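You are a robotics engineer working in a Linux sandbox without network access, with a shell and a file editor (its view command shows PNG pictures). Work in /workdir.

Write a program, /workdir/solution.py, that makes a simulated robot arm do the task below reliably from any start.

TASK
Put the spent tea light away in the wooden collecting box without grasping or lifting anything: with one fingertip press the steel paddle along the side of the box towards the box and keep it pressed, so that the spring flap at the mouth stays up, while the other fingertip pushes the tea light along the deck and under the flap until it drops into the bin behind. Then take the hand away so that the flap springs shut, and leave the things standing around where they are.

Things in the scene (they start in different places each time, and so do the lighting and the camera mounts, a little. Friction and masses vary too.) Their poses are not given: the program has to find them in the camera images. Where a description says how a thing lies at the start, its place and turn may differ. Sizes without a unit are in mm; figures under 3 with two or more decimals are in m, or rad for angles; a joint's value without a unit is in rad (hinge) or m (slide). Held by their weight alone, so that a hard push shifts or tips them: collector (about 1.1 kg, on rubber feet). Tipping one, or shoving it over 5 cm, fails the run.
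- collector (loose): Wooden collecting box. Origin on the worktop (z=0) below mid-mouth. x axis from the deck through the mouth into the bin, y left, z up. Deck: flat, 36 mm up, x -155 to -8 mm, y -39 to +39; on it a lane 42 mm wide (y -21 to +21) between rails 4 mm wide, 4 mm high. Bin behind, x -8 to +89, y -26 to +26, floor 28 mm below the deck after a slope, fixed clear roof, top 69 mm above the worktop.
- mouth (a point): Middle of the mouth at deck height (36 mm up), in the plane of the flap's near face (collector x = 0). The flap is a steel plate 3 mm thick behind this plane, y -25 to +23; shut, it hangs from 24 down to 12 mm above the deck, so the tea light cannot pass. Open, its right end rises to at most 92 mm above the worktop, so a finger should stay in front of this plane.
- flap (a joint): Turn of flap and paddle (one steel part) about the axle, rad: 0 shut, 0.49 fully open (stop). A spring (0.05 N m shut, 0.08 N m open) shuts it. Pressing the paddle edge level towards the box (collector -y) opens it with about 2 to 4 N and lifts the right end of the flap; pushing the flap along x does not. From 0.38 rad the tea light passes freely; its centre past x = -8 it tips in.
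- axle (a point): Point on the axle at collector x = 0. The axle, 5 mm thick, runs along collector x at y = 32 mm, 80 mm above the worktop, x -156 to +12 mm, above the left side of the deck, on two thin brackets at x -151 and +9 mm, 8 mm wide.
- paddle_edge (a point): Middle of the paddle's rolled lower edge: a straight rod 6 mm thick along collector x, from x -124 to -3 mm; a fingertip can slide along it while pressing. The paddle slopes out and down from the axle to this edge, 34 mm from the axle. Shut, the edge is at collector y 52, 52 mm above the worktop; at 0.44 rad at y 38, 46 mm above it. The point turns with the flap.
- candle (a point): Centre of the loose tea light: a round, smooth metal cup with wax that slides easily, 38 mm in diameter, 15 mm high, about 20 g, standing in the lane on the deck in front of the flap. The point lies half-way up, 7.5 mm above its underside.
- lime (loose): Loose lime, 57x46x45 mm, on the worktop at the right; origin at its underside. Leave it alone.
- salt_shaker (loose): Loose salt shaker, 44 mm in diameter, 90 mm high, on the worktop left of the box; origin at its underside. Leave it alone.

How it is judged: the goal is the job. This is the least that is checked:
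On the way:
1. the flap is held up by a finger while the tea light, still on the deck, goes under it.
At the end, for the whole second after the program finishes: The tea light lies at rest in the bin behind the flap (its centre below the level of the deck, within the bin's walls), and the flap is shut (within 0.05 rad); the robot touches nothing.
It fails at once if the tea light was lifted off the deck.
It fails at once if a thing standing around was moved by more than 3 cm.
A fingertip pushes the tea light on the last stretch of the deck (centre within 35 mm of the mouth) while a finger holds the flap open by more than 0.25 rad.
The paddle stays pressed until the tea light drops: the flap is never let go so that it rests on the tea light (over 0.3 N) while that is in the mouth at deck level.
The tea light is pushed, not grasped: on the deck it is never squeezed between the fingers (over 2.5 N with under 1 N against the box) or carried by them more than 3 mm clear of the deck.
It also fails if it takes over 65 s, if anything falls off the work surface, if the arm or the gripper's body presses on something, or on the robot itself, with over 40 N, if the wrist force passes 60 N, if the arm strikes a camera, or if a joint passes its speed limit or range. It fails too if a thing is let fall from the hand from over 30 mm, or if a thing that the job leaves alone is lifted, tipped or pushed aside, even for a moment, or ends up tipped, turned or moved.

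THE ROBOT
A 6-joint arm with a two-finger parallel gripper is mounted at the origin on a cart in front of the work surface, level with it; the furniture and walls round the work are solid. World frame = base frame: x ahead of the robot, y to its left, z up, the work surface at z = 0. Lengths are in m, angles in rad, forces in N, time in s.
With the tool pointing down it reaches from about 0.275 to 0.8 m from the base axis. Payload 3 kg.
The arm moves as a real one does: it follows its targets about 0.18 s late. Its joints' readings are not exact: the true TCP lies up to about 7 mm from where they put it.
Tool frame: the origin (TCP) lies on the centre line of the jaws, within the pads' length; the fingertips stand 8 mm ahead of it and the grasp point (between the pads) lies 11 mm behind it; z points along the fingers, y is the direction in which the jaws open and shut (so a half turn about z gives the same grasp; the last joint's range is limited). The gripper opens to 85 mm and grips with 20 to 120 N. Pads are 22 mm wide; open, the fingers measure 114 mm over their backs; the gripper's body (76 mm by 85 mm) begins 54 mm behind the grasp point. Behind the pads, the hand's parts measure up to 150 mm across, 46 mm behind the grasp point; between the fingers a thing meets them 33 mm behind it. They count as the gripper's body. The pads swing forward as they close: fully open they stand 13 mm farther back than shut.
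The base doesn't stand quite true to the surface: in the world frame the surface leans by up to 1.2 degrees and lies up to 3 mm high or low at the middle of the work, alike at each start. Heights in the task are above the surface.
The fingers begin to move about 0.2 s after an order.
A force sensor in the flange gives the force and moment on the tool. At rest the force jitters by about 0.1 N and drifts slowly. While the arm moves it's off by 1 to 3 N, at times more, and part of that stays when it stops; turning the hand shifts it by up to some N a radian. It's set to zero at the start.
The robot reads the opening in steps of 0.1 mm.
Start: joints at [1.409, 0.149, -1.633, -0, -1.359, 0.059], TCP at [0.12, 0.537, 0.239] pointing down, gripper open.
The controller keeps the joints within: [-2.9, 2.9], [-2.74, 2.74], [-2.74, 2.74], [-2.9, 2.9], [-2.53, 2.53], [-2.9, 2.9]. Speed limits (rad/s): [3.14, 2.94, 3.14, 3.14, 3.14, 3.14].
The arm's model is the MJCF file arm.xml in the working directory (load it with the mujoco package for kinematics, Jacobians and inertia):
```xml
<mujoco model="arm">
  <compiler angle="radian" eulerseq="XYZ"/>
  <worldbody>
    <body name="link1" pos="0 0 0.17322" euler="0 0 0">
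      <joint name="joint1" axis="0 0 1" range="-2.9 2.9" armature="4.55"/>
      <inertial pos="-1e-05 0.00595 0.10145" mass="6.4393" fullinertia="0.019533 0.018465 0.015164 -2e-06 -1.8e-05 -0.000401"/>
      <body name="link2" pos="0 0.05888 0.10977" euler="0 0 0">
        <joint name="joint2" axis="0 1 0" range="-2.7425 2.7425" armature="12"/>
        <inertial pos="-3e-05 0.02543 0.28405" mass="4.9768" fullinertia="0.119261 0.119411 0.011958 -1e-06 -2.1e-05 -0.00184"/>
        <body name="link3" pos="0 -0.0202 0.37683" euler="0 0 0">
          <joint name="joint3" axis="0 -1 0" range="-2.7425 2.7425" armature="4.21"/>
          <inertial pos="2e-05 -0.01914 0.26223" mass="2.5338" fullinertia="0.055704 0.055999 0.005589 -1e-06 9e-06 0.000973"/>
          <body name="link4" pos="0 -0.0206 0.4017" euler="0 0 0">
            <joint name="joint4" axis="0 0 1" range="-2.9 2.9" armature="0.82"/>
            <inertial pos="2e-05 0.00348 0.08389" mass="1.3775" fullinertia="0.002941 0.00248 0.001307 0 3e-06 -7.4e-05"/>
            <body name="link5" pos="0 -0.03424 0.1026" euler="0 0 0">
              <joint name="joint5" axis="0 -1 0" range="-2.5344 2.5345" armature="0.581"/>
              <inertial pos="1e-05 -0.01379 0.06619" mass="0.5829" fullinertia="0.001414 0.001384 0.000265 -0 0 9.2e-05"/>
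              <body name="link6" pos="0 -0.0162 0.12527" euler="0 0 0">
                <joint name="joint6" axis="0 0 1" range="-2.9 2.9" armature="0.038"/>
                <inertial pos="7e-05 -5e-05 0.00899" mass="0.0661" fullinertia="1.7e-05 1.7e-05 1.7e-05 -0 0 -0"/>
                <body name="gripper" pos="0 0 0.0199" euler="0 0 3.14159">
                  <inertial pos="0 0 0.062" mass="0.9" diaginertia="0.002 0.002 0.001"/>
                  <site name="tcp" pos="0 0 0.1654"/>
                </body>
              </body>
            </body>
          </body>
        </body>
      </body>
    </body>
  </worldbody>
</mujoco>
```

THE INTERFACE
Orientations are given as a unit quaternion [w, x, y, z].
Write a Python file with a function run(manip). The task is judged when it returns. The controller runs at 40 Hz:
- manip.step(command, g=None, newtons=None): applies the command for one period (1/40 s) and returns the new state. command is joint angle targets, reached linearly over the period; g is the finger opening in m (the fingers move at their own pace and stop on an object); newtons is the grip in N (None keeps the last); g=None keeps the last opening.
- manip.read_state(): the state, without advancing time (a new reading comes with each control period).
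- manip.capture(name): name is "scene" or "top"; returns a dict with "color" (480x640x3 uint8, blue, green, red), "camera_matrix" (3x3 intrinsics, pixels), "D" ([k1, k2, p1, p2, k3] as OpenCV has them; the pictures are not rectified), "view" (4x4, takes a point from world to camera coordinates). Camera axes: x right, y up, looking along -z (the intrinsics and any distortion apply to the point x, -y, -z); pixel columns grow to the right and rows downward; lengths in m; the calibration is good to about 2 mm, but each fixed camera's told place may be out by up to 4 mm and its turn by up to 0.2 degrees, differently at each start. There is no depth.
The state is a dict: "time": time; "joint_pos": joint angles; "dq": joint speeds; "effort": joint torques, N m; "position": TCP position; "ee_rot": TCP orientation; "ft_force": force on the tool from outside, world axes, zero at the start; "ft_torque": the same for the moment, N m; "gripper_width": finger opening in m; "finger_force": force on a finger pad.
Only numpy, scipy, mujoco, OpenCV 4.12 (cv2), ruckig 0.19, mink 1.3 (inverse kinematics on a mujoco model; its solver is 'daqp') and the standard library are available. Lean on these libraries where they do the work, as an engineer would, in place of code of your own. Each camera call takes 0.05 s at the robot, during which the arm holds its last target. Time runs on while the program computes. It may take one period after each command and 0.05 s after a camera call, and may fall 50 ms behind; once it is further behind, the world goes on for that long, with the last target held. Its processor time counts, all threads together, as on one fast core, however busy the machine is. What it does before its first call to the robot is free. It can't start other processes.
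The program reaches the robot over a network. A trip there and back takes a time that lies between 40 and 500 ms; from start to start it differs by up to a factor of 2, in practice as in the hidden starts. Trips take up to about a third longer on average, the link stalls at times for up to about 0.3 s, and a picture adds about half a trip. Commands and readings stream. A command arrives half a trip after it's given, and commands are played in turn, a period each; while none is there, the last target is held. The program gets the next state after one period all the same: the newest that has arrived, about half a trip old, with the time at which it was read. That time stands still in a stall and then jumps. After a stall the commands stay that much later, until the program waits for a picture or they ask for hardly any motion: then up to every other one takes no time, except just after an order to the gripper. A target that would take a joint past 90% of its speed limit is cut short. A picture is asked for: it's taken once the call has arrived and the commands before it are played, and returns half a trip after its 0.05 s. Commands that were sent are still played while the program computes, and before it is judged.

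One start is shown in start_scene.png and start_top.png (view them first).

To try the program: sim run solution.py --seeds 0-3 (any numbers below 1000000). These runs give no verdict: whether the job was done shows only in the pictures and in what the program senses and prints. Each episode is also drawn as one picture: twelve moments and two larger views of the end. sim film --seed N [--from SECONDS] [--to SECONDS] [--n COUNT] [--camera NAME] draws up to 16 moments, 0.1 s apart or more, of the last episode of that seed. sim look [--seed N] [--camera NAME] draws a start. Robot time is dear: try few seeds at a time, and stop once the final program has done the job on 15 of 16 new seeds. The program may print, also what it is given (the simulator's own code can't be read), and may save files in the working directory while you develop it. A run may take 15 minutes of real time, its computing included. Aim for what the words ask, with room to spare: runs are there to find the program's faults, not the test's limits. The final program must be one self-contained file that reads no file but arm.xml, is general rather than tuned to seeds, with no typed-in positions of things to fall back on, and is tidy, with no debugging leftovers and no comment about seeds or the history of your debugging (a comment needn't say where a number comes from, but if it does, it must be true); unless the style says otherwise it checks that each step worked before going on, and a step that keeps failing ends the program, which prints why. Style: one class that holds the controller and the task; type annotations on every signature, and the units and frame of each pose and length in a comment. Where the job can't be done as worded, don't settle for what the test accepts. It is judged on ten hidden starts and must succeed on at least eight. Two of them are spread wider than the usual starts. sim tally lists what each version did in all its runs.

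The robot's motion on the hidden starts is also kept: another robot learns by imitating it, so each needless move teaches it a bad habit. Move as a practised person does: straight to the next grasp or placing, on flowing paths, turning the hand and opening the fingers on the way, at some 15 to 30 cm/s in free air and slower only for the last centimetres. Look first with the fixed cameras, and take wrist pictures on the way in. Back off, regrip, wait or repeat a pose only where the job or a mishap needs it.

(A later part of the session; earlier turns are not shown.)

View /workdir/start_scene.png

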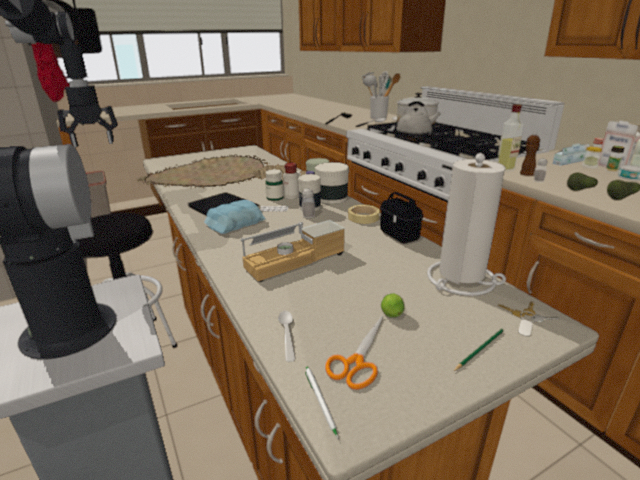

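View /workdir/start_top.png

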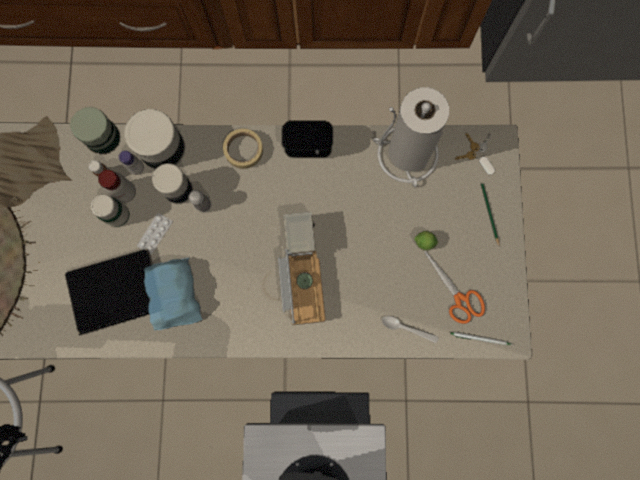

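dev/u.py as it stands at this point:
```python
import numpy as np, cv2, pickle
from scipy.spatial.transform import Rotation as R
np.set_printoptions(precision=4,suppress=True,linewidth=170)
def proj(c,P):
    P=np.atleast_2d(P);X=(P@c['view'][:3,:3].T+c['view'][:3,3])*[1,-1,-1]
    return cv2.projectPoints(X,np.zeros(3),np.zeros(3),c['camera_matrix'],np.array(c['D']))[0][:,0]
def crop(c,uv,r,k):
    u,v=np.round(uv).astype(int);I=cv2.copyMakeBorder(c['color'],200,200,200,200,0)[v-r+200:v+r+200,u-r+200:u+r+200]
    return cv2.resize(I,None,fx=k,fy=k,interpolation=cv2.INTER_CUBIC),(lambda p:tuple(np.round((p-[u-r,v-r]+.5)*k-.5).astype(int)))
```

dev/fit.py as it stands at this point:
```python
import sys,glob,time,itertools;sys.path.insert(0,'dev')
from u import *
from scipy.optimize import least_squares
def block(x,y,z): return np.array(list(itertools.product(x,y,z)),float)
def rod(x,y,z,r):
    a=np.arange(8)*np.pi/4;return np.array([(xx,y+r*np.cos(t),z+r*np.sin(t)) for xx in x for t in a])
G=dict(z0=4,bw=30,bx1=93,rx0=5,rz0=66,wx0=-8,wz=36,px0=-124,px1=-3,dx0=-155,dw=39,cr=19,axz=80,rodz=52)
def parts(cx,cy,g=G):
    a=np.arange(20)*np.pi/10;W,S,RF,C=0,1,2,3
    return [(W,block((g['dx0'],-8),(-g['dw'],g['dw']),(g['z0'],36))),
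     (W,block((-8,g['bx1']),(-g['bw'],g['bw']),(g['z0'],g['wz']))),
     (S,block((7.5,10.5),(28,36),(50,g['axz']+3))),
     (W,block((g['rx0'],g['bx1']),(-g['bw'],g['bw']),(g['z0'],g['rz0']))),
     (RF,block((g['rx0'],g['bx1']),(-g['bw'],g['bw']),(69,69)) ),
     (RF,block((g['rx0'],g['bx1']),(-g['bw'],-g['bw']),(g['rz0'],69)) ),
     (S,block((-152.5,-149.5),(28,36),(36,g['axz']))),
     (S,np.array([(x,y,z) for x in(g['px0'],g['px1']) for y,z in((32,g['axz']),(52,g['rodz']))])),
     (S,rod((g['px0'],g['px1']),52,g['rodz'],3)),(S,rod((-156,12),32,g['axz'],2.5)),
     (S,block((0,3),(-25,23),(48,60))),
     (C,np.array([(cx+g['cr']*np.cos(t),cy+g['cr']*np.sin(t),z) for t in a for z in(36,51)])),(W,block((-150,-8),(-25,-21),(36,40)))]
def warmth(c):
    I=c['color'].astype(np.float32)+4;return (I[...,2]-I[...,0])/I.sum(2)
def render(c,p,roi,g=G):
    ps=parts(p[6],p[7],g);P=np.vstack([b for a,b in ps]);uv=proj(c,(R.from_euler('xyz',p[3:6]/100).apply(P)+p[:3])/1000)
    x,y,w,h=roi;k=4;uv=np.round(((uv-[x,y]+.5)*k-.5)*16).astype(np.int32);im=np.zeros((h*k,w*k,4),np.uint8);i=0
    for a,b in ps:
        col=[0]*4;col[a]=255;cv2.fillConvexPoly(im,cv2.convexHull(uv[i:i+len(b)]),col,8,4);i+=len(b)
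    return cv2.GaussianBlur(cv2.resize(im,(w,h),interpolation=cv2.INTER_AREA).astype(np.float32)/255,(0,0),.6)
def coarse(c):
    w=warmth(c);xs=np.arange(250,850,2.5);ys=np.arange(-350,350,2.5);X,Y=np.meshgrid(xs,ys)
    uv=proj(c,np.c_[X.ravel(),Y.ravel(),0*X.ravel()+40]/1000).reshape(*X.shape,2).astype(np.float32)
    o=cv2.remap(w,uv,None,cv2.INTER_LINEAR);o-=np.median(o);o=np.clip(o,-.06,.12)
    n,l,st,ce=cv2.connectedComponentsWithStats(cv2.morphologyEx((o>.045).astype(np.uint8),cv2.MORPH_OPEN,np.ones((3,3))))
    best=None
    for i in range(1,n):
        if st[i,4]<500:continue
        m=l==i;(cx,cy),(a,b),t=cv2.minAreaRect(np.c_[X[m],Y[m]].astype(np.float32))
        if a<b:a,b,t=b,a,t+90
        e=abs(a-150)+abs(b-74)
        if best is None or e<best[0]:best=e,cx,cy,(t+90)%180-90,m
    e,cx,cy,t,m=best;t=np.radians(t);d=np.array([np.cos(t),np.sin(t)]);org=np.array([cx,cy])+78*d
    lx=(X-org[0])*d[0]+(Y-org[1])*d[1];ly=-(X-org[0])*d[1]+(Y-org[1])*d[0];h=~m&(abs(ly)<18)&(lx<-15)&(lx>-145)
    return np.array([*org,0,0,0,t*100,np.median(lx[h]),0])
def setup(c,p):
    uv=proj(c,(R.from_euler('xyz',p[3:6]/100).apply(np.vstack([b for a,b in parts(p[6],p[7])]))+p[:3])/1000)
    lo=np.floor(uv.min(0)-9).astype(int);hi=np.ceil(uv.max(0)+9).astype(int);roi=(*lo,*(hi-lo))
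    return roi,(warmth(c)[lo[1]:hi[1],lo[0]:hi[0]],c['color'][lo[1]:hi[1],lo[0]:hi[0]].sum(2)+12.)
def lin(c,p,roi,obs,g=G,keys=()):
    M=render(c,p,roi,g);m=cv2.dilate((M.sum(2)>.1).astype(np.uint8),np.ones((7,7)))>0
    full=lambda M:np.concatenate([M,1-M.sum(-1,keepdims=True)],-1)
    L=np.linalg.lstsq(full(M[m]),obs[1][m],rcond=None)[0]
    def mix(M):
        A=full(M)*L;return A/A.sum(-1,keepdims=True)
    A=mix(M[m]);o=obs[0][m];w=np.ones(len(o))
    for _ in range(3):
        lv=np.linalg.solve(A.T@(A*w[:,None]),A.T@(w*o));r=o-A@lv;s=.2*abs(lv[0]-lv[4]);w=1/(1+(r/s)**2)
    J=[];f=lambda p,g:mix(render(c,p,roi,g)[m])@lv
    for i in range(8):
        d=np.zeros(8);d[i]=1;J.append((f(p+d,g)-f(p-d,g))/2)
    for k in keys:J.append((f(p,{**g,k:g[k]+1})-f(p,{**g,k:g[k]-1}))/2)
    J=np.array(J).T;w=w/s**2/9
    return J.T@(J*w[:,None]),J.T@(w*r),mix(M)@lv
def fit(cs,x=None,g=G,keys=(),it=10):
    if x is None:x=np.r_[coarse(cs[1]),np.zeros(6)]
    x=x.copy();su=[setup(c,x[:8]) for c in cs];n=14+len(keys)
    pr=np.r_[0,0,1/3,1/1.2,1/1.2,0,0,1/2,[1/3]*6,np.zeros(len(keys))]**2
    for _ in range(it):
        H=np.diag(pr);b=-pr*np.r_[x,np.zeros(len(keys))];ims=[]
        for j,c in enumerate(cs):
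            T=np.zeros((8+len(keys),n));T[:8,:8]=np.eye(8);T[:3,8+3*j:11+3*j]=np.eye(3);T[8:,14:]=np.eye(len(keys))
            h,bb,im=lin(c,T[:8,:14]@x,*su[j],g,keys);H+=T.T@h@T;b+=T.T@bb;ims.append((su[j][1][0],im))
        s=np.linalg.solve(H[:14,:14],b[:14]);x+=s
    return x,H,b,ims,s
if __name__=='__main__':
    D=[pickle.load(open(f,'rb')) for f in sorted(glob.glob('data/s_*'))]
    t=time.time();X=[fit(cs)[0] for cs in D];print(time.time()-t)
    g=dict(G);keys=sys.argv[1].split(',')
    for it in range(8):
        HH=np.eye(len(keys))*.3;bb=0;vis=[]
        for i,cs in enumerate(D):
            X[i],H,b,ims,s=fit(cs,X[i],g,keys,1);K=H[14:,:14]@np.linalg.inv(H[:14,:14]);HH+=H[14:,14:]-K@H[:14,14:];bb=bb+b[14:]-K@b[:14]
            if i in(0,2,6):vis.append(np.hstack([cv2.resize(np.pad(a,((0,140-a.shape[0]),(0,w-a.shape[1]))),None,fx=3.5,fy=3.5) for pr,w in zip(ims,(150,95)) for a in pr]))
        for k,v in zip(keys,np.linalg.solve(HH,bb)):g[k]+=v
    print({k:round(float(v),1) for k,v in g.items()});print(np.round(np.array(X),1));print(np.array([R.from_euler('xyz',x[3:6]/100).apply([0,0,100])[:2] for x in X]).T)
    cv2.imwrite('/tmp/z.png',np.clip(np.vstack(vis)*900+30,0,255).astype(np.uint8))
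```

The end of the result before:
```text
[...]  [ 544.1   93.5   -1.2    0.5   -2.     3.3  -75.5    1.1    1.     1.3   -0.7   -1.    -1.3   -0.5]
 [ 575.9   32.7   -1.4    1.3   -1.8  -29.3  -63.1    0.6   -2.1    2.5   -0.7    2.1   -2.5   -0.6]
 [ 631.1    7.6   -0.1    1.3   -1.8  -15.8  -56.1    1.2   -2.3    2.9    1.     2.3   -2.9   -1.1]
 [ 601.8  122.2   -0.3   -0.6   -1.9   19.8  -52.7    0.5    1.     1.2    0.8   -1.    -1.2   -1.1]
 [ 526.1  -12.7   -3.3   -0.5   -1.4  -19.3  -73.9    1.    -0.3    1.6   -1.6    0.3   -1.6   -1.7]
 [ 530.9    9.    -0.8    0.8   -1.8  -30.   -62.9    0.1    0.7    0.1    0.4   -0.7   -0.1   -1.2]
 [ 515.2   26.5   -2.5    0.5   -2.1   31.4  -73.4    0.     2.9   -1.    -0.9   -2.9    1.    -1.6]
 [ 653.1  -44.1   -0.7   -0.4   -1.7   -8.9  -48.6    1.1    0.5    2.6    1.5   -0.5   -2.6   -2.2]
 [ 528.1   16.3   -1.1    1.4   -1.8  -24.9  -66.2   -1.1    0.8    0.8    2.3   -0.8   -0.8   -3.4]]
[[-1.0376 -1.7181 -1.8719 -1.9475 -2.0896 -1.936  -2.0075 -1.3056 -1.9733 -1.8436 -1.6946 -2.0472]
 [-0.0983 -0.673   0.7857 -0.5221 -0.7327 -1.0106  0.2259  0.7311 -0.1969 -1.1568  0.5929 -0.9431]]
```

```bash
cd /workdir; cat > solution.py <<'E'
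"""Put the tea light away: one fingertip holds the paddle in, the other pushes it into the bin."""
from __future__ import annotations

import itertools
from typing import Any, Callable, Sequence

import cv2
import mink
import mujoco
import numpy as np
import ruckig
from scipy.interpolate import BPoly
from scipy.spatial.transform import Rotation

Array = np.ndarray
Picture = dict[str, Any]
Part = tuple[int, Array]          # material, corners of a convex solid (m)
Window = tuple[slice, slice]      # rows and columns of a picture

MM = 1e-3                         # m
PERIOD = 1 / 40                   # s
SUPERSAMPLE = 4
WOOD, STEEL, ROOF, CUP = range(4)

DECK_Z = 36 * MM
CANDLE_RADIUS = 19 * MM
PAD_HALF_WIDTH = 11 * MM
PAD_THICKNESS = 8 * MM
HOVER_Z = 62 * MM
TOOL_IN_BOX = Rotation.from_euler("x", np.pi)


class TeaLightJob:
    def __init__(self, manip: Any) -> None:
        self.manip = manip
        self.arm = mink.Configuration(mujoco.MjModel.from_xml_path("arm.xml"))
        self.tcp_task = mink.FrameTask("tcp", "site", position_cost=1.0, orientation_cost=0.3)
        self.state: dict[str, Any] = manip.read_state()
        self.arm.update(np.array(self.state["joint_pos"]))
        self.turn = Rotation.identity()
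        self.origin = np.zeros(3)
        self.seen_origin = np.zeros(3)
        self.candle = np.zeros(2)
        self.hand = np.zeros(4)

    @staticmethod
    def project(picture: Picture, points: Array) -> Array:
        """Pixels (column, row) of points (m, world frame)."""
        view = np.diag([1.0, -1.0, -1.0]) @ picture["view"][:3]
        x, y, z = (points @ view[:, :3].T + view[:, 3]).T
        return cv2.projectPoints(np.c_[x, y, z], np.zeros(3), np.zeros(3), picture["camera_matrix"],
                                 np.asarray(picture["D"], float))[0][:, 0]

    @staticmethod
    def warmth(colour: Array) -> Array:
        """Red less blue as a share of the brightness: high on wood, and blind to shadows."""
        bgr = colour.astype(np.float32) + 4
        return (bgr[..., 2] - bgr[..., 0]) / bgr.sum(axis=-1)

    @staticmethod
    def block(*spans: Sequence[float]) -> Array:
        """Corners (m) of a block with the given x, y and z spans (mm)."""
        return np.array(list(itertools.product(*spans))) * MM

    @classmethod
    def box_parts(cls) -> list[Part]:
        """The shut collector (m, collector frame), from back to front as the cameras see it."""
        ring = np.exp(1j * np.arange(8) * np.pi / 4)

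        def rod(ends: Sequence[float], y: float, z: float, radius: float) -> Array:
            return np.array([(x, y + p.real, z + p.imag) for x in ends for p in radius * ring]) * MM

        return [(WOOD, cls.block((-154.5, -8), (-38.3, 38.3), (4.5, 35.7))),
                (WOOD, cls.block((-8, 93), (-32, 32), (4.5, 35.7))),
                (STEEL, cls.block((8, 10), (28.5, 35.5), (50, 83))),
                (WOOD, cls.block((3, 93), (-32, 32), (4.5, 67))),
                (ROOF, cls.block((3, 93), (-32, 32), (67.5, 68.7))),
                (STEEL, cls.block((-152, -150), (28.5, 35.5), (36, 80))),
                (STEEL, np.vstack([rod((-121, -6), 32, 80, 0.2), rod((-121, -6), 52, 52, 0.2)])),
                (STEEL, rod((-123.5, -3.5), 52, 52, 2.0)),
                (STEEL, rod((-155.5, 11.5), 32, 80, 2.0)),
                (STEEL, cls.block((0.5, 2.5), (-24.5, 22.5), (48.5, 59.5)))]

    @classmethod
    def candle_parts(cls, centre: Array) -> list[Part]:
        """The tea light at centre (m, collector x y) and the right rail, which hides its foot."""
        rim = (CANDLE_RADIUS - 0.7 * MM) * np.exp(1j * np.arange(20) * np.pi / 10) + complex(*centre)
        cup = np.vstack([np.c_[rim.real, rim.imag, np.full(20, z)] for z in (DECK_Z, DECK_Z + 14.7 * MM)])
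        return [(CUP, cup), (WOOD, cls.block((-150, -8), (-24.5, -21.5), (36, 39.7)))]

    def window(self, picture: Picture, points: Array, margin: int) -> Window:
        """The part of the picture round the points (m, world frame), with a margin (pixels)."""
        pixels = self.project(picture, points)
        low = np.maximum(pixels.min(axis=0).astype(int) - margin, 0)
        high = np.minimum(pixels.max(axis=0).astype(int) + margin + 1, picture["color"].shape[1::-1])
        return slice(low[1], high[1]), slice(low[0], high[0])

    def draw(self, picture: Picture, window: Window, parts: list[Part], turn: Rotation, origin: Array) -> Array:
        """Each material's share of each pixel, for parts placed at turn and origin (m, world frame)."""
        rows, columns = window
        size = (columns.stop - columns.start, rows.stop - rows.start)
        pixels = self.project(picture, turn.apply(np.vstack([corners for _, corners in parts])) + origin)
        fine = (pixels - (columns.start, rows.start) + 0.5) * SUPERSAMPLE - 0.5
        fixed_point = np.round(fine * 16).astype(np.int32)
        canvas = np.zeros((size[1] * SUPERSAMPLE, size[0] * SUPERSAMPLE, 4), np.uint8)
        first = 0
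        for material, corners in parts:
            outline = cv2.convexHull(fixed_point[first:first + len(corners)])
            cv2.fillConvexPoly(canvas, outline, [255 * (k == material) for k in range(4)], shift=4)
            first += len(corners)
        shares = cv2.resize(canvas, size, interpolation=cv2.INTER_AREA).astype(np.float32) / 255
        return cv2.GaussianBlur(shares, (5, 5), 0.6)

    def spot_box(self, top: Picture) -> Array:
        """Rough x, y (m, world frame) and yaw (rad) of the collector, and the tea light's x (m, collector frame)."""
        cell = 2.5 * MM
        x, y = np.meshgrid(np.arange(0.25, 0.85, cell), np.arange(-0.4, 0.4, cell))
        pixels = self.project(top, np.c_[x.ravel(), y.ravel(), np.full(x.size, DECK_Z)])
        plan = cv2.remap(self.warmth(top["color"]), pixels.reshape(*x.shape, 2).astype(np.float32), None,
                         cv2.INTER_LINEAR)
        plan = cv2.GaussianBlur(plan - np.median(plan), (0, 0), 0.7)
        found = []
        for threshold in (0.03, 0.045, 0.06):
            wood = cv2.morphologyEx((plan > threshold).astype(np.uint8), cv2.MORPH_OPEN, np.ones((3, 3)))
            count, labels, stats, _ = cv2.connectedComponentsWithStats(wood)
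            for label in range(1, count):
                if not 700 < stats[label, cv2.CC_STAT_AREA] < 3000:
                    continue
                blob = labels == label
                centre, sides, angle = cv2.minAreaRect(np.c_[x[blob], y[blob]].astype(np.float32))
                along = np.exp(1j * np.radians(angle + 90 * (sides[0] < sides[1])))
                along *= np.sign(along.real)
                mouth = complex(*centre) + 78 * MM * along
                local = (x + 1j * y - mouth) / along
                hole = ~blob & (abs(local.imag) < 15 * MM) & (abs(local.real + 78 * MM) < 68 * MM)
                misfit = abs(max(sides) - 152 * MM) + abs(min(sides) - 74 * MM)
                if misfit < 30 * MM and hole.sum() > 80:
                    found.append((misfit, mouth.real, mouth.imag, np.angle(along), np.median(local.real[hole])))
        if not found:
            raise RuntimeError("no deck with a tea light on it in the top picture")
        return np.array(min(found)[1:])

    def box_matcher(self, picture: Picture, start: Array) -> Callable[[Array], tuple[Array, Array, float]]:
        """Compare a picture with the drawn collector, near the placing start.

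        A placing is the origin (m, world frame), roll, pitch and yaw (rad) and the tea light's x, y
        (m, collector frame). The function returned gives the normal equations for a better placing
        and the share of the pixels that agree.
        """
        box = self.box_parts()
        corners = np.vstack([points for _, points in box])
        window = self.window(picture, Rotation.from_euler("xyz", start[3:6]).apply(corners) + start[:3], 7)

        def drawn(placing: Array) -> Array:
            return self.draw(picture, window, box + self.candle_parts(placing[6:]),
                             Rotation.from_euler("xyz", placing[3:6]), placing[:3])

        near = cv2.dilate(drawn(start).sum(axis=2), np.ones((9, 9))) > 0.1
        colour = picture["color"][window][near]
        seen = self.warmth(colour)

        def shares(placing: Array) -> Array:
            things = drawn(placing)[near]
            return np.c_[things, 1 - things.sum(axis=1)]

        def match(placing: Array) -> tuple[Array, Array, float]:
            here = shares(placing)
            brightness = np.linalg.lstsq(here, colour.sum(axis=1), rcond=None)[0]
            mix = here * brightness / (here @ brightness)[:, None]
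            weight = np.ones(len(seen))
            for _ in range(3):
                levels = np.linalg.solve(mix.T * weight @ mix, mix.T * weight @ seen)
                scatter = 0.2 * abs(levels[WOOD] - levels[-1])
                residual = (seen - mix @ levels) / scatter
                weight = 1 / (1 + residual ** 2)
            steps = np.array([1, 1, 1, 10, 10, 10, 1, 1]) * 0.8e-3
            moved = np.array([[shares(placing + sign * step) for step in np.diag(steps)] for sign in (1, -1)])
            ahead, behind = moved @ (brightness * levels) / (moved @ brightness)
            slope = (ahead - behind) / (2 * scatter * steps[:, None])
            weighted = slope * weight / 9
            return weighted @ slope.T, weighted @ residual, float(np.mean(abs(residual) < 1.5))

        return match

    def find_box(self, scene: Picture, top: Picture) -> None:
        x, y, yaw, candle_x = self.spot_box(top)
        estimate = np.r_[x, y, 0, 0, 0, yaw, candle_x, np.zeros(7)]
        spread = np.r_[np.inf, np.inf, 3 * MM, 0.015, 0.015, np.inf, np.inf, 2 * MM, [3 * MM] * 6]
        views = [np.c_[np.eye(8), np.eye(8, 3) * (k == 0), np.eye(8, 3) * (k == 1)] for k in range(2)]
        matchers = [self.box_matcher(picture, estimate[:8]) for picture in (scene, top)]
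        for it in range(12):
            normal, pull, agreement = np.diag(spread ** -2), -estimate * spread ** -2, 1.0
            for view, match in zip(views, matchers):
                own_normal, own_pull, own_agreement = match(view @ estimate)
                normal, pull = normal + view.T @ own_normal @ view, pull + view.T @ own_pull
                agreement = min(agreement, own_agreement)
            change = np.linalg.solve(normal, pull)
            estimate += 1.3 * change
            if np.abs(change[[0, 1, 2, 6, 8, 9, 10]]).max() < 0.2 * MM and np.abs(change[4:6]).max() < 0.001:
                break
        self.dbg = (it, agreement, estimate)
        self.turn = Rotation.from_euler("xyz", estimate[3:6])
        self.origin, self.seen_origin, self.candle = estimate[:3], estimate[:3] + estimate[8:11], estimate[6:8]

    @staticmethod
    def tip_ahead(opening: float) -> float:
        """How far the fingertips stand ahead of the TCP (m) at an opening (m): the pads swing on links."""
        link, shut_offset = 57.5 * MM, 5.7 * MM
        return 8 * MM + np.sqrt(link ** 2 - (opening / 2 - shut_offset) ** 2) - np.sqrt(link ** 2 - shut_offset ** 2)

    def tcp_for(self, hand: Array) -> Array:
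        x, y, z, opening = hand
        return self.turn.apply([x, y - opening / 2, z + self.tip_ahead(opening)]) + self.origin

    def command(self, position: Array, turn: Rotation, opening: float) -> None:
        self.tcp_task.set_target(mink.SE3.from_rotation_and_translation(
            mink.SO3(turn.as_quat(scalar_first=True)), position))
        for _ in range(2):
            self.arm.integrate_inplace(mink.solve_ik(self.arm, [self.tcp_task], PERIOD, "daqp", limits=[]), PERIOD)
        self.state = self.manip.step(self.arm.q, opening, 20.0)

    def approach(self) -> None:
        self.hand = np.array([self.candle[0] - CANDLE_RADIUS - PAD_HALF_WIDTH - 12 * MM, 68 * MM, HOVER_Z, 80 * MM])
        start, end = np.array(self.state["position"]), self.tcp_for(self.hand)
        above = np.r_[end[:2], max(start[2], end[2] + 0.15)]
        path = BPoly(np.array([start, (start + above) / 2, above, above, (above + end) / 2, end])[:, None], [0, 1])
        knots = np.linspace(0, 1, 200)
        length = np.r_[0, np.cumsum(np.linalg.norm(np.diff(path(knots), axis=0), axis=1))]
        first = Rotation.from_quat(self.state["ee_rot"], scalar_first=True)
        swing = (self.turn * TOOL_IN_BOX * first.inv()).as_rotvec()
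        limits = ruckig.InputParameter(1)
        limits.target_position = [length[-1]]
        limits.max_velocity, limits.max_acceleration, limits.max_jerk = [0.3], [0.5], [1.5]
        limits.min_acceleration = [-0.3]
        timing = ruckig.Trajectory(1)
        ruckig.Ruckig(1).calculate(limits, timing)
        for time in np.arange(PERIOD, timing.duration + PERIOD, PERIOD):
            gone = timing.at_time(time)[0][0]
            share = min(1.0, gone / (length[-1] - 0.06))
            self.command(path(np.interp(gone, length, knots)),
                         Rotation.from_rotvec(swing * share ** 2 * (3 - 2 * share)) * first, self.hand[3])
E
cat > dev/t_fit.py <<'E'
import sys,glob,time;sys.path[:0]=['dev','.']
from u import *
import solution as S
class M:
    def read_state(s):return pickle.load(open('data/p1_0.pkl','rb'))[1][0][1]
    def step(s,q,g,n):s.q.append(q.copy());return s.read_state()
for f in sorted(glob.glob('data/s_*')):
    cs=pickle.load(open(f,'rb'));m=M();j=S.TeaLightJob(m);t=time.process_time();j.find_box(*cs);print(round(time.process_time()-t,2),j.dbg[0],round(j.dbg[1],2),np.round(j.dbg[2]*1000,1),j.turn.apply([0,0,100])[:2].round(1))
m.q=[];st=m.read_state();m.read_state=lambda:st;t=time.time();j.approach();print(time.time()-t,len(m.q),abs(np.diff(m.q,axis=0)).max(0)*40,m.q[-1])
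E
OMP_NUM_THREADS=1 OPENBLAS_NUM_THREADS=1 python dev/t_fit.py
```

```text
0.54 8 0.99 [ 546.2  -90.5    0.9    3.1   -8.5 -348.   -55.     2.5   -0.9    0.4    0.7    0.9   -0.4    0.2] [-0.9 -0. ]
0.28 6 0.94 [ 634.1   -9.9   -0.1   15.2  -13.5 -333.3  -79.8    1.6    0.6   -0.2    0.3   -0.6    0.2   -0.4] [-1.8 -1. ]
0.35 8 0.97 [ 608.4 -129.1   -2.    -6.2  -17.3   58.4  -81.5    0.3   -0.3    2.7   -0.6    0.3   -2.7   -1.4] [-1.8  0.5]
0.23 4 0.9 [543.4  92.8  -0.3   5.8 -18.6  33.9 -75.1   1.6   1.1   1.2  -1.2  -1.1  -1.2   0.8] [-1.8 -0.6]
0.32 7 0.97 [ 575.    32.    -0.4   14.7  -15.6 -291.9  -62.8    1.2   -2.2    2.1   -0.8    2.2   -2.1    0.4] [-1.9 -1. ]
0.3 7 0.94 [ 629.7    6.1    1.5   12.6  -16.  -157.4  -55.9    2.1   -2.6    1.9    0.8    2.6   -1.9    0.7] [-1.8 -1. ]
0.27 6 0.88 [601.2 121.1   0.7  -7.6 -18.  200.5 -53.2   0.7   1.2   0.6   0.6  -1.2  -0.6   0. ] [-1.9  0.4]
0.35 8 0.97 [ 525.2  -13.4   -2.8   -5.   -10.5 -191.1  -73.8    1.7   -0.5    1.1   -1.2    0.5   -1.1   -1.7] [-0.9  0.7]
0.28 6 0.94 [ 530.     8.    -0.1    7.3  -15.7 -299.2  -62.4    0.5    0.4   -0.6    0.8   -0.4    0.6   -0.9] [-1.7 -0.2]
0.36 8 0.98 [514.8  25.2  -2.2   2.7 -19.9 312.6 -73.2   0.2   2.7  -1.4  -0.3  -2.7   1.4  -1.9] [-1.8 -0.9]
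0.3 7 0.96 [652.  -44.9   1.   -2.8 -14.9 -87.4 -48.7   1.2   0.6   2.1   0.6  -0.6  -2.1   0.4] [-1.5  0.4]
0.41 10 0.99 [ 527.1   14.9    1.2   14.6  -15.6 -248.8  -66.2   -0.7    0.6    0.2    1.2   -0.6   -0.2   -0.1] [-1.9 -1. ]
0.02248215675354004 135 [0.7635 0.4531 0.4457 0.0085 0.5619 0.4329] [ 0.2284  0.0358 -2.1476  0.0072 -0.9376  0.4729]
```

```bash
cd /workdir; cat > dev/tail_hover.py <<'E'

def run(manip):
    import pickle
    j=TeaLightJob(manip);cs=[manip.capture(n) for n in('scene','top')];j.find_box(*cs);j.approach()
    for _ in range(10):j.command(j.tcp_for(j.hand),j.turn*TOOL_IN_BOX,j.hand[3])
    h=manip.capture('scene');s=manip.read_state()
    print(s['time'],j.dbg[2][:3],s['position']-j.tcp_for(j.hand),s['gripper_width'])
    pickle.dump(dict(cs=cs,h=h,s=s,hand=j.hand,turn=j.turn.as_quat(),origin=j.origin,seen=j.seen_origin,candle=j.candle),open('data/h_%d.pkl'%cs[0]['color'].sum(),'wb'))
E
cat solution.py dev/tail_hover.py > dev/r.py; sim run dev/r.py --seeds 1-6 | grep -v -e drawn -e printed
python - <<'E'
import sys,glob;sys.path.insert(0,'dev')
from u import *
o=[]
for f in sorted(glob.glob('data/h_*')):
    d=pickle.load(open(f,'rb'));T=R.from_quat(d['turn']);x,y,z,w=d['hand'];c=d['h']
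    W=lambda P:T.apply(P)+d['seen']
    I,g=crop(c,proj(c,W([x,y-w,z+.015]))[0],32,10);I=(255*(I/255.)**.75).astype(np.uint8)
    for a in(-.011,.011):
        for b in(0,-.008):cv2.circle(I,g(proj(c,W([x+a,y-w+b,z]))[0]),3,(0,0,255),-1)
    o.append(I)
cv2.imwrite('/tmp/z.png',np.vstack([np.hstack(o[:3]),np.hstack(o[3:])]))
E
```

View /tmp/z.png

```text
seed 1: ran (6.55 s, 0.28 s of it while the program computed)
  peaks (forces smoothed over 0.04 s; joint_speed as a share of its limit): {'wrist_N': 1.19, 'joint_speed': 0.26}
    5.125 [ 0.51484854  0.02520566 -0.00218895] [ 0.00021365 -0.00010763  0.00034259] 0.080041
seed 2: ran (6.35 s, 0.36 s of it while the program computed)
  peaks (forces smoothed over 0.04 s; joint_speed as a share of its limit): {'wrist_N': 0.99, 'joint_speed': 0.22}
    4.975 [ 5.74952445e-01  3.20350705e-02 -4.33558643e-04] [ 0.00030361 -0.00092283  0.00025824] 0.080041
seed 3: ran (6.86 s, 0.47 s of it while the program computed)
  peaks (forces smoothed over 0.04 s; joint_speed as a share of its limit): {'wrist_N': 0.97, 'joint_speed': 0.26}
    5.4833 [ 0.60835783 -0.1291389  -0.0019655 ] [ 1.41755420e-04 -4.28504058e-05  3.04230610e-04] 0.080041
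seed 4: ran (6.42 s, 0.38 s of it while the program computed)
  peaks (forces smoothed over 0.04 s; joint_speed as a share of its limit): {'wrist_N': 1.14, 'joint_speed': 0.24}
    5.025 [ 5.30025646e-01  7.96927716e-03 -1.32009458e-04] [ 0.00022606 -0.00038306  0.00033757] 0.080041
seed 5: ran (6.1 s, 0.13 s of it while the program computed)
  peaks (forces smoothed over 0.04 s; joint_speed as a share of its limit): {'wrist_N': 1.08, 'joint_speed': 0.23}
    4.7167 [ 5.43425673e-01  9.28448244e-02 -3.42492273e-04] [ 0.00029814 -0.00042603  0.00032177] 0.080041
seed 6: ran (6.62 s, 0.35 s of it while the program computed)
  peaks (forces smoothed over 0.04 s; joint_speed as a share of its limit): {'wrist_N': 0.98, 'joint_speed': 0.22}
    5.25 [ 0.65199985 -0.04487321  0.00097675] [ 0.00018818 -0.00091096  0.00053185] 0.080041
6 run
```

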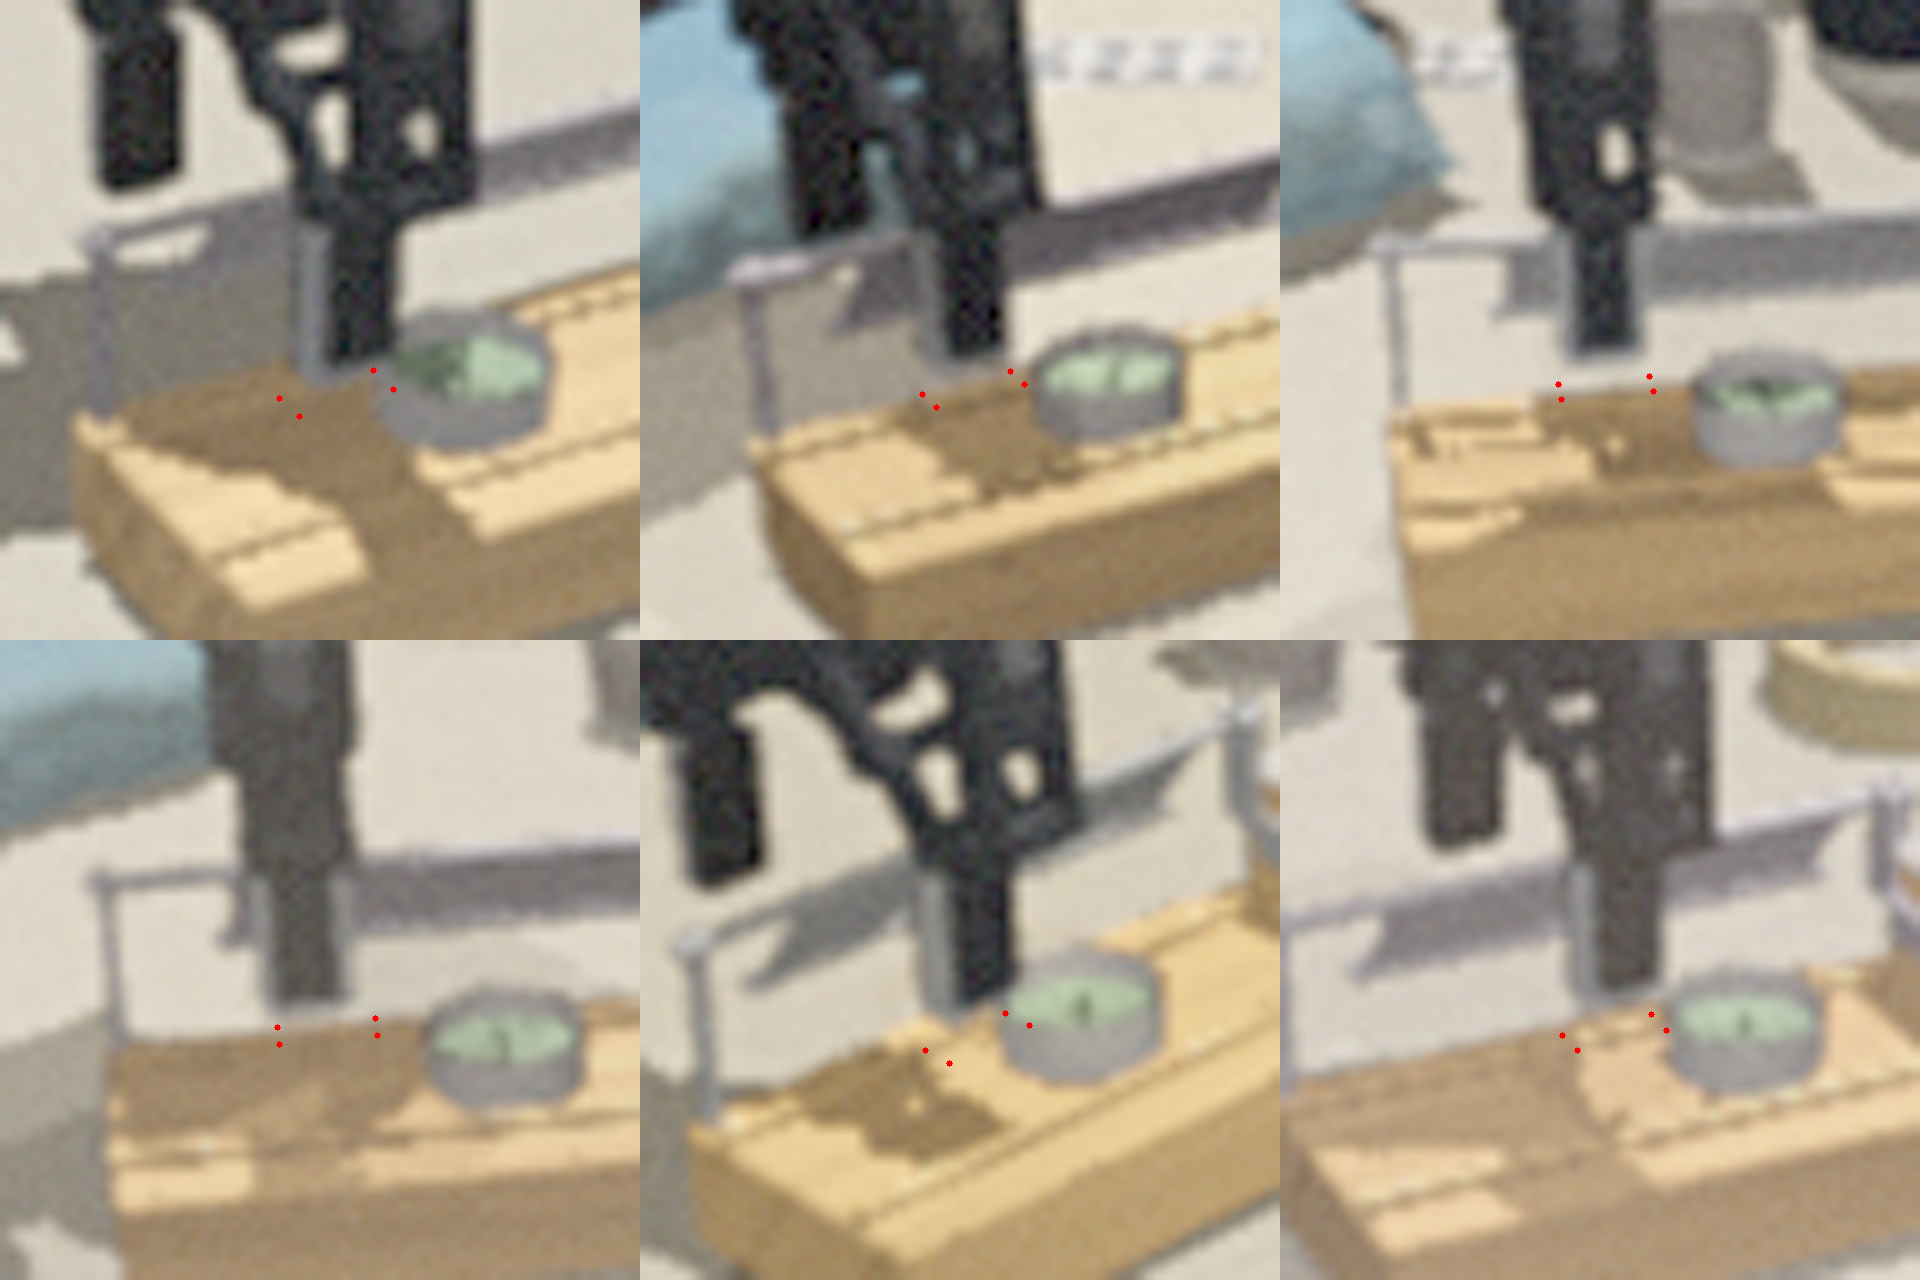

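```bash
cd /workdir; python - <<'E'
s=open('solution.py').read()
s=s.replace("from scipy.spatial","from scipy.optimize import least_squares\nfrom scipy.spatial")
s=s.replace("WOOD, STEEL, ROOF, CUP = range(4)","WOOD, STEEL, ROOF, CUP = range(4)\nPAD, BACK = range(2)")
new='''    FG = [7.0, 6.5, 3.0, 14.0, 12.0]

    @classmethod
    def finger_parts(cls) -> list[Part]:
        t, hw, z0, z1, bk = cls.FG
        back = np.vstack([cls.block((-hw, hw), [-t], (z0, 45)), cls.block((-hw, hw), [-bk], (z1, 45))])
        return [(PAD, cls.block((-10.5, 10.5), (-t, -0.5), (0.5, 37))), (BACK, back)]

    def see_fingertip(self, before: Picture, now: Picture, expected: Array) -> Array:
        parts = self.finger_parts()
        across = np.linalg.inv(now["view"])[:3, 3] - expected
        sideways = np.cross([0, 0, 1], across)
        axes = np.array([sideways, np.cross(across, sideways)])
        axes /= np.linalg.norm(axes, axis=1)[:, None]
        end = self.turn.apply(self.block((-15, 15), (-12, 2), (-7, 22))) + expected
        small, large = self.window(now, end, 0), self.window(now, end, 10)
        brightness = now["color"][large].mean(axis=2, dtype=np.float32)
        black = np.percentile(brightness, 4)
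        darkness = np.clip(1.4 - (brightness - black) / 30, 0, 1)
        stripe = self.draw(now, small, parts, self.turn, expected)[..., BACK]
        _, likeness, _, corner = cv2.minMaxLoc(cv2.matchTemplate(darkness, stripe, cv2.TM_CCOEFF_NORMED))
        shift = np.array(corner) - (small[1].start - large[1].start, small[0].start - large[0].start)
        pixels_per_m = (self.project(now, expected + axes * MM) - self.project(now, expected[None])) / MM
        rough = np.linalg.solve(pixels_per_m.T, shift)

        patch = self.window(now, end + rough @ axes, 1)
        seen, behind = (picture["color"][patch].astype(np.float32) for picture in (now, before))
        clear = (self.draw(now, patch, parts, self.turn, expected + rough @ axes).sum(axis=2) < 0.03) * 1.0
        shade = (cv2.GaussianBlur(clear * seen.sum(axis=2), (0, 0), 1.5)
                 / (cv2.GaussianBlur(clear * behind.sum(axis=2), (0, 0), 1.5) + 1e-9))
        behind *= shade[..., None]

        def mismatch(offset: Array) -> Array:
            shares = self.draw(now, patch, parts, self.turn, expected + offset * MM @ axes)[..., :2].reshape(-1, 2)
            finger = seen.reshape(-1, 3) - (1 - shares.sum(axis=1))[:, None] * behind.reshape(-1, 3)
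            return (finger - shares @ np.linalg.lstsq(shares, finger, rcond=None)[0]).ravel()

        def slope(offset: Array) -> Array:
            return np.array([mismatch(offset + step) - mismatch(offset - step) for step in np.eye(2)]).T / 2

        fit = least_squares(mismatch, rough / MM, slope, loss="soft_l1", f_scale=8.0, max_nfev=8)
        self.dbg = (likeness, rough / MM, fit.x, fit.cost, seen, seen - mismatch(fit.x).reshape(seen.shape))
        return expected + fit.x * MM @ axes

    @staticmethod
    def tip_ahead'''
s=s.replace("    @staticmethod\n    def tip_ahead",new)
open('solution.py','w').write(s)
E
cat > dev/t_tip.py <<'E'
import sys,glob,time;sys.path[:0]=['dev','.']
from u import *
import solution as S
from scipy.optimize import minimize
D=[pickle.load(open(f,'rb')) for f in sorted(glob.glob('data/h_*'))]
class M:
    def read_state(s):return D[0]['s']
j=S.TeaLightJob(M())
def go(show=False):
    o=[];c=0
    for d in D:
        j.turn=R.from_quat(d['turn']);x,y,z,w=d['hand'];t=time.time()
        j.see_fingertip(d['cs'][0],d['h'],j.turn.apply([x,y-w,z])+d['origin']);c+=j.dbg[3]
        if show:print(time.time()-t,j.dbg[:4],(d['seen']-d['origin'])*1000);o.append(np.vstack([cv2.resize(a.clip(0,255).astype(np.uint8),(300,300),interpolation=0) for a in j.dbg[4:]]))
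    return np.hstack(o) if show else c
a=go(1)
def f(p):S.TeaLightJob.FG=p;return go()
p0=np.array(S.TeaLightJob.FG);r=minimize(f,p0,method='Nelder-Mead',options=dict(maxfev=200,initial_simplex=np.vstack([p0,p0+np.diag([1,1,2,4,2])])));print(r.x,r.fun);f(r.x)
cv2.imwrite('/tmp/z.png',np.vstack([a,go(1)[300:]]))
E
OMP_NUM_THREADS=1 python dev/t_tip.py
```

View /tmp/z.png

```text
0.024921417236328125 (0.9420686960220337, array([-0.3193,  5.9904]), array([-0.168 ,  5.3942]), np.float64(43275.53260803223)) [-0.3054  2.7193 -0.5905]
0.006178855895996094 (0.9687528014183044, array([0.5294, 6.9585]), array([-0.0942,  6.1433]), np.float64(30174.797927856445)) [ 1.0555  1.1531 -1.1625]
0.006569862365722656 (0.9323521256446838, array([-2.1898,  7.264 ]), array([-2.954 ,  7.0434]), np.float64(8729.872550964355)) [-2.1628  2.0724 -0.8245]
0.007048606872558594 (0.9669249653816223, array([-4.1148,  7.0425]), array([-3.4857,  6.4315]), np.float64(18725.58132171631)) [ 0.3781 -0.5917  0.7897]
0.0066509246826171875 (0.9565856456756592, array([2.5003, 6.2415]), array([2.5534, 5.6445]), np.float64(34914.034439086914)) [ 2.7005 -1.445  -0.3115]
0.007127046585083008 (0.9736218452453613, array([-0.0828, 11.2062]), array([-0.0528,  9.3437]), np.float64(19159.882873535156)) [0.5766 2.0689 0.575 ]
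[ 7.9324  6.2809  3.4787  8.7199 13.2174] 149273.9492263794
0.01589679718017578 (0.9427619576454163, array([-0.3193,  5.9904]), array([-0.7376,  5.3304]), np.float64(41604.96063995361)) [-0.3054  2.7193 -0.5905]
0.01244807243347168 (0.9566163420677185, array([0.5294, 6.9585]), array([-0.52  ,  6.3853]), np.float64(29494.767013549805)) [ 1.0555  1.1531 -1.1625]
0.011677026748657227 (0.9390104413032532, array([-2.1898,  7.264 ]), array([-3.0236,  7.1703]), np.float64(8155.7294998168945)) [-2.1628  2.0724 -0.8245]
0.01367497444152832 (0.968613862991333, array([-4.1148,  7.0425]), array([-3.5302,  6.7147]), np.float64(19578.507698059082)) [ 0.3781 -0.5917  0.7897]
0.012909889221191406 (0.9392088055610657, array([2.5003, 6.2415]), array([1.8543, 5.7374]), np.float64(32208.03729248047)) [ 2.7005 -1.445  -0.3115]
0.011224031448364258 (0.9748166799545288, array([-0.0828, 11.2062]), array([-0.3112,  9.764 ]), np.float64(18231.94708251953)) [0.5766 2.0689 0.575 ]
```

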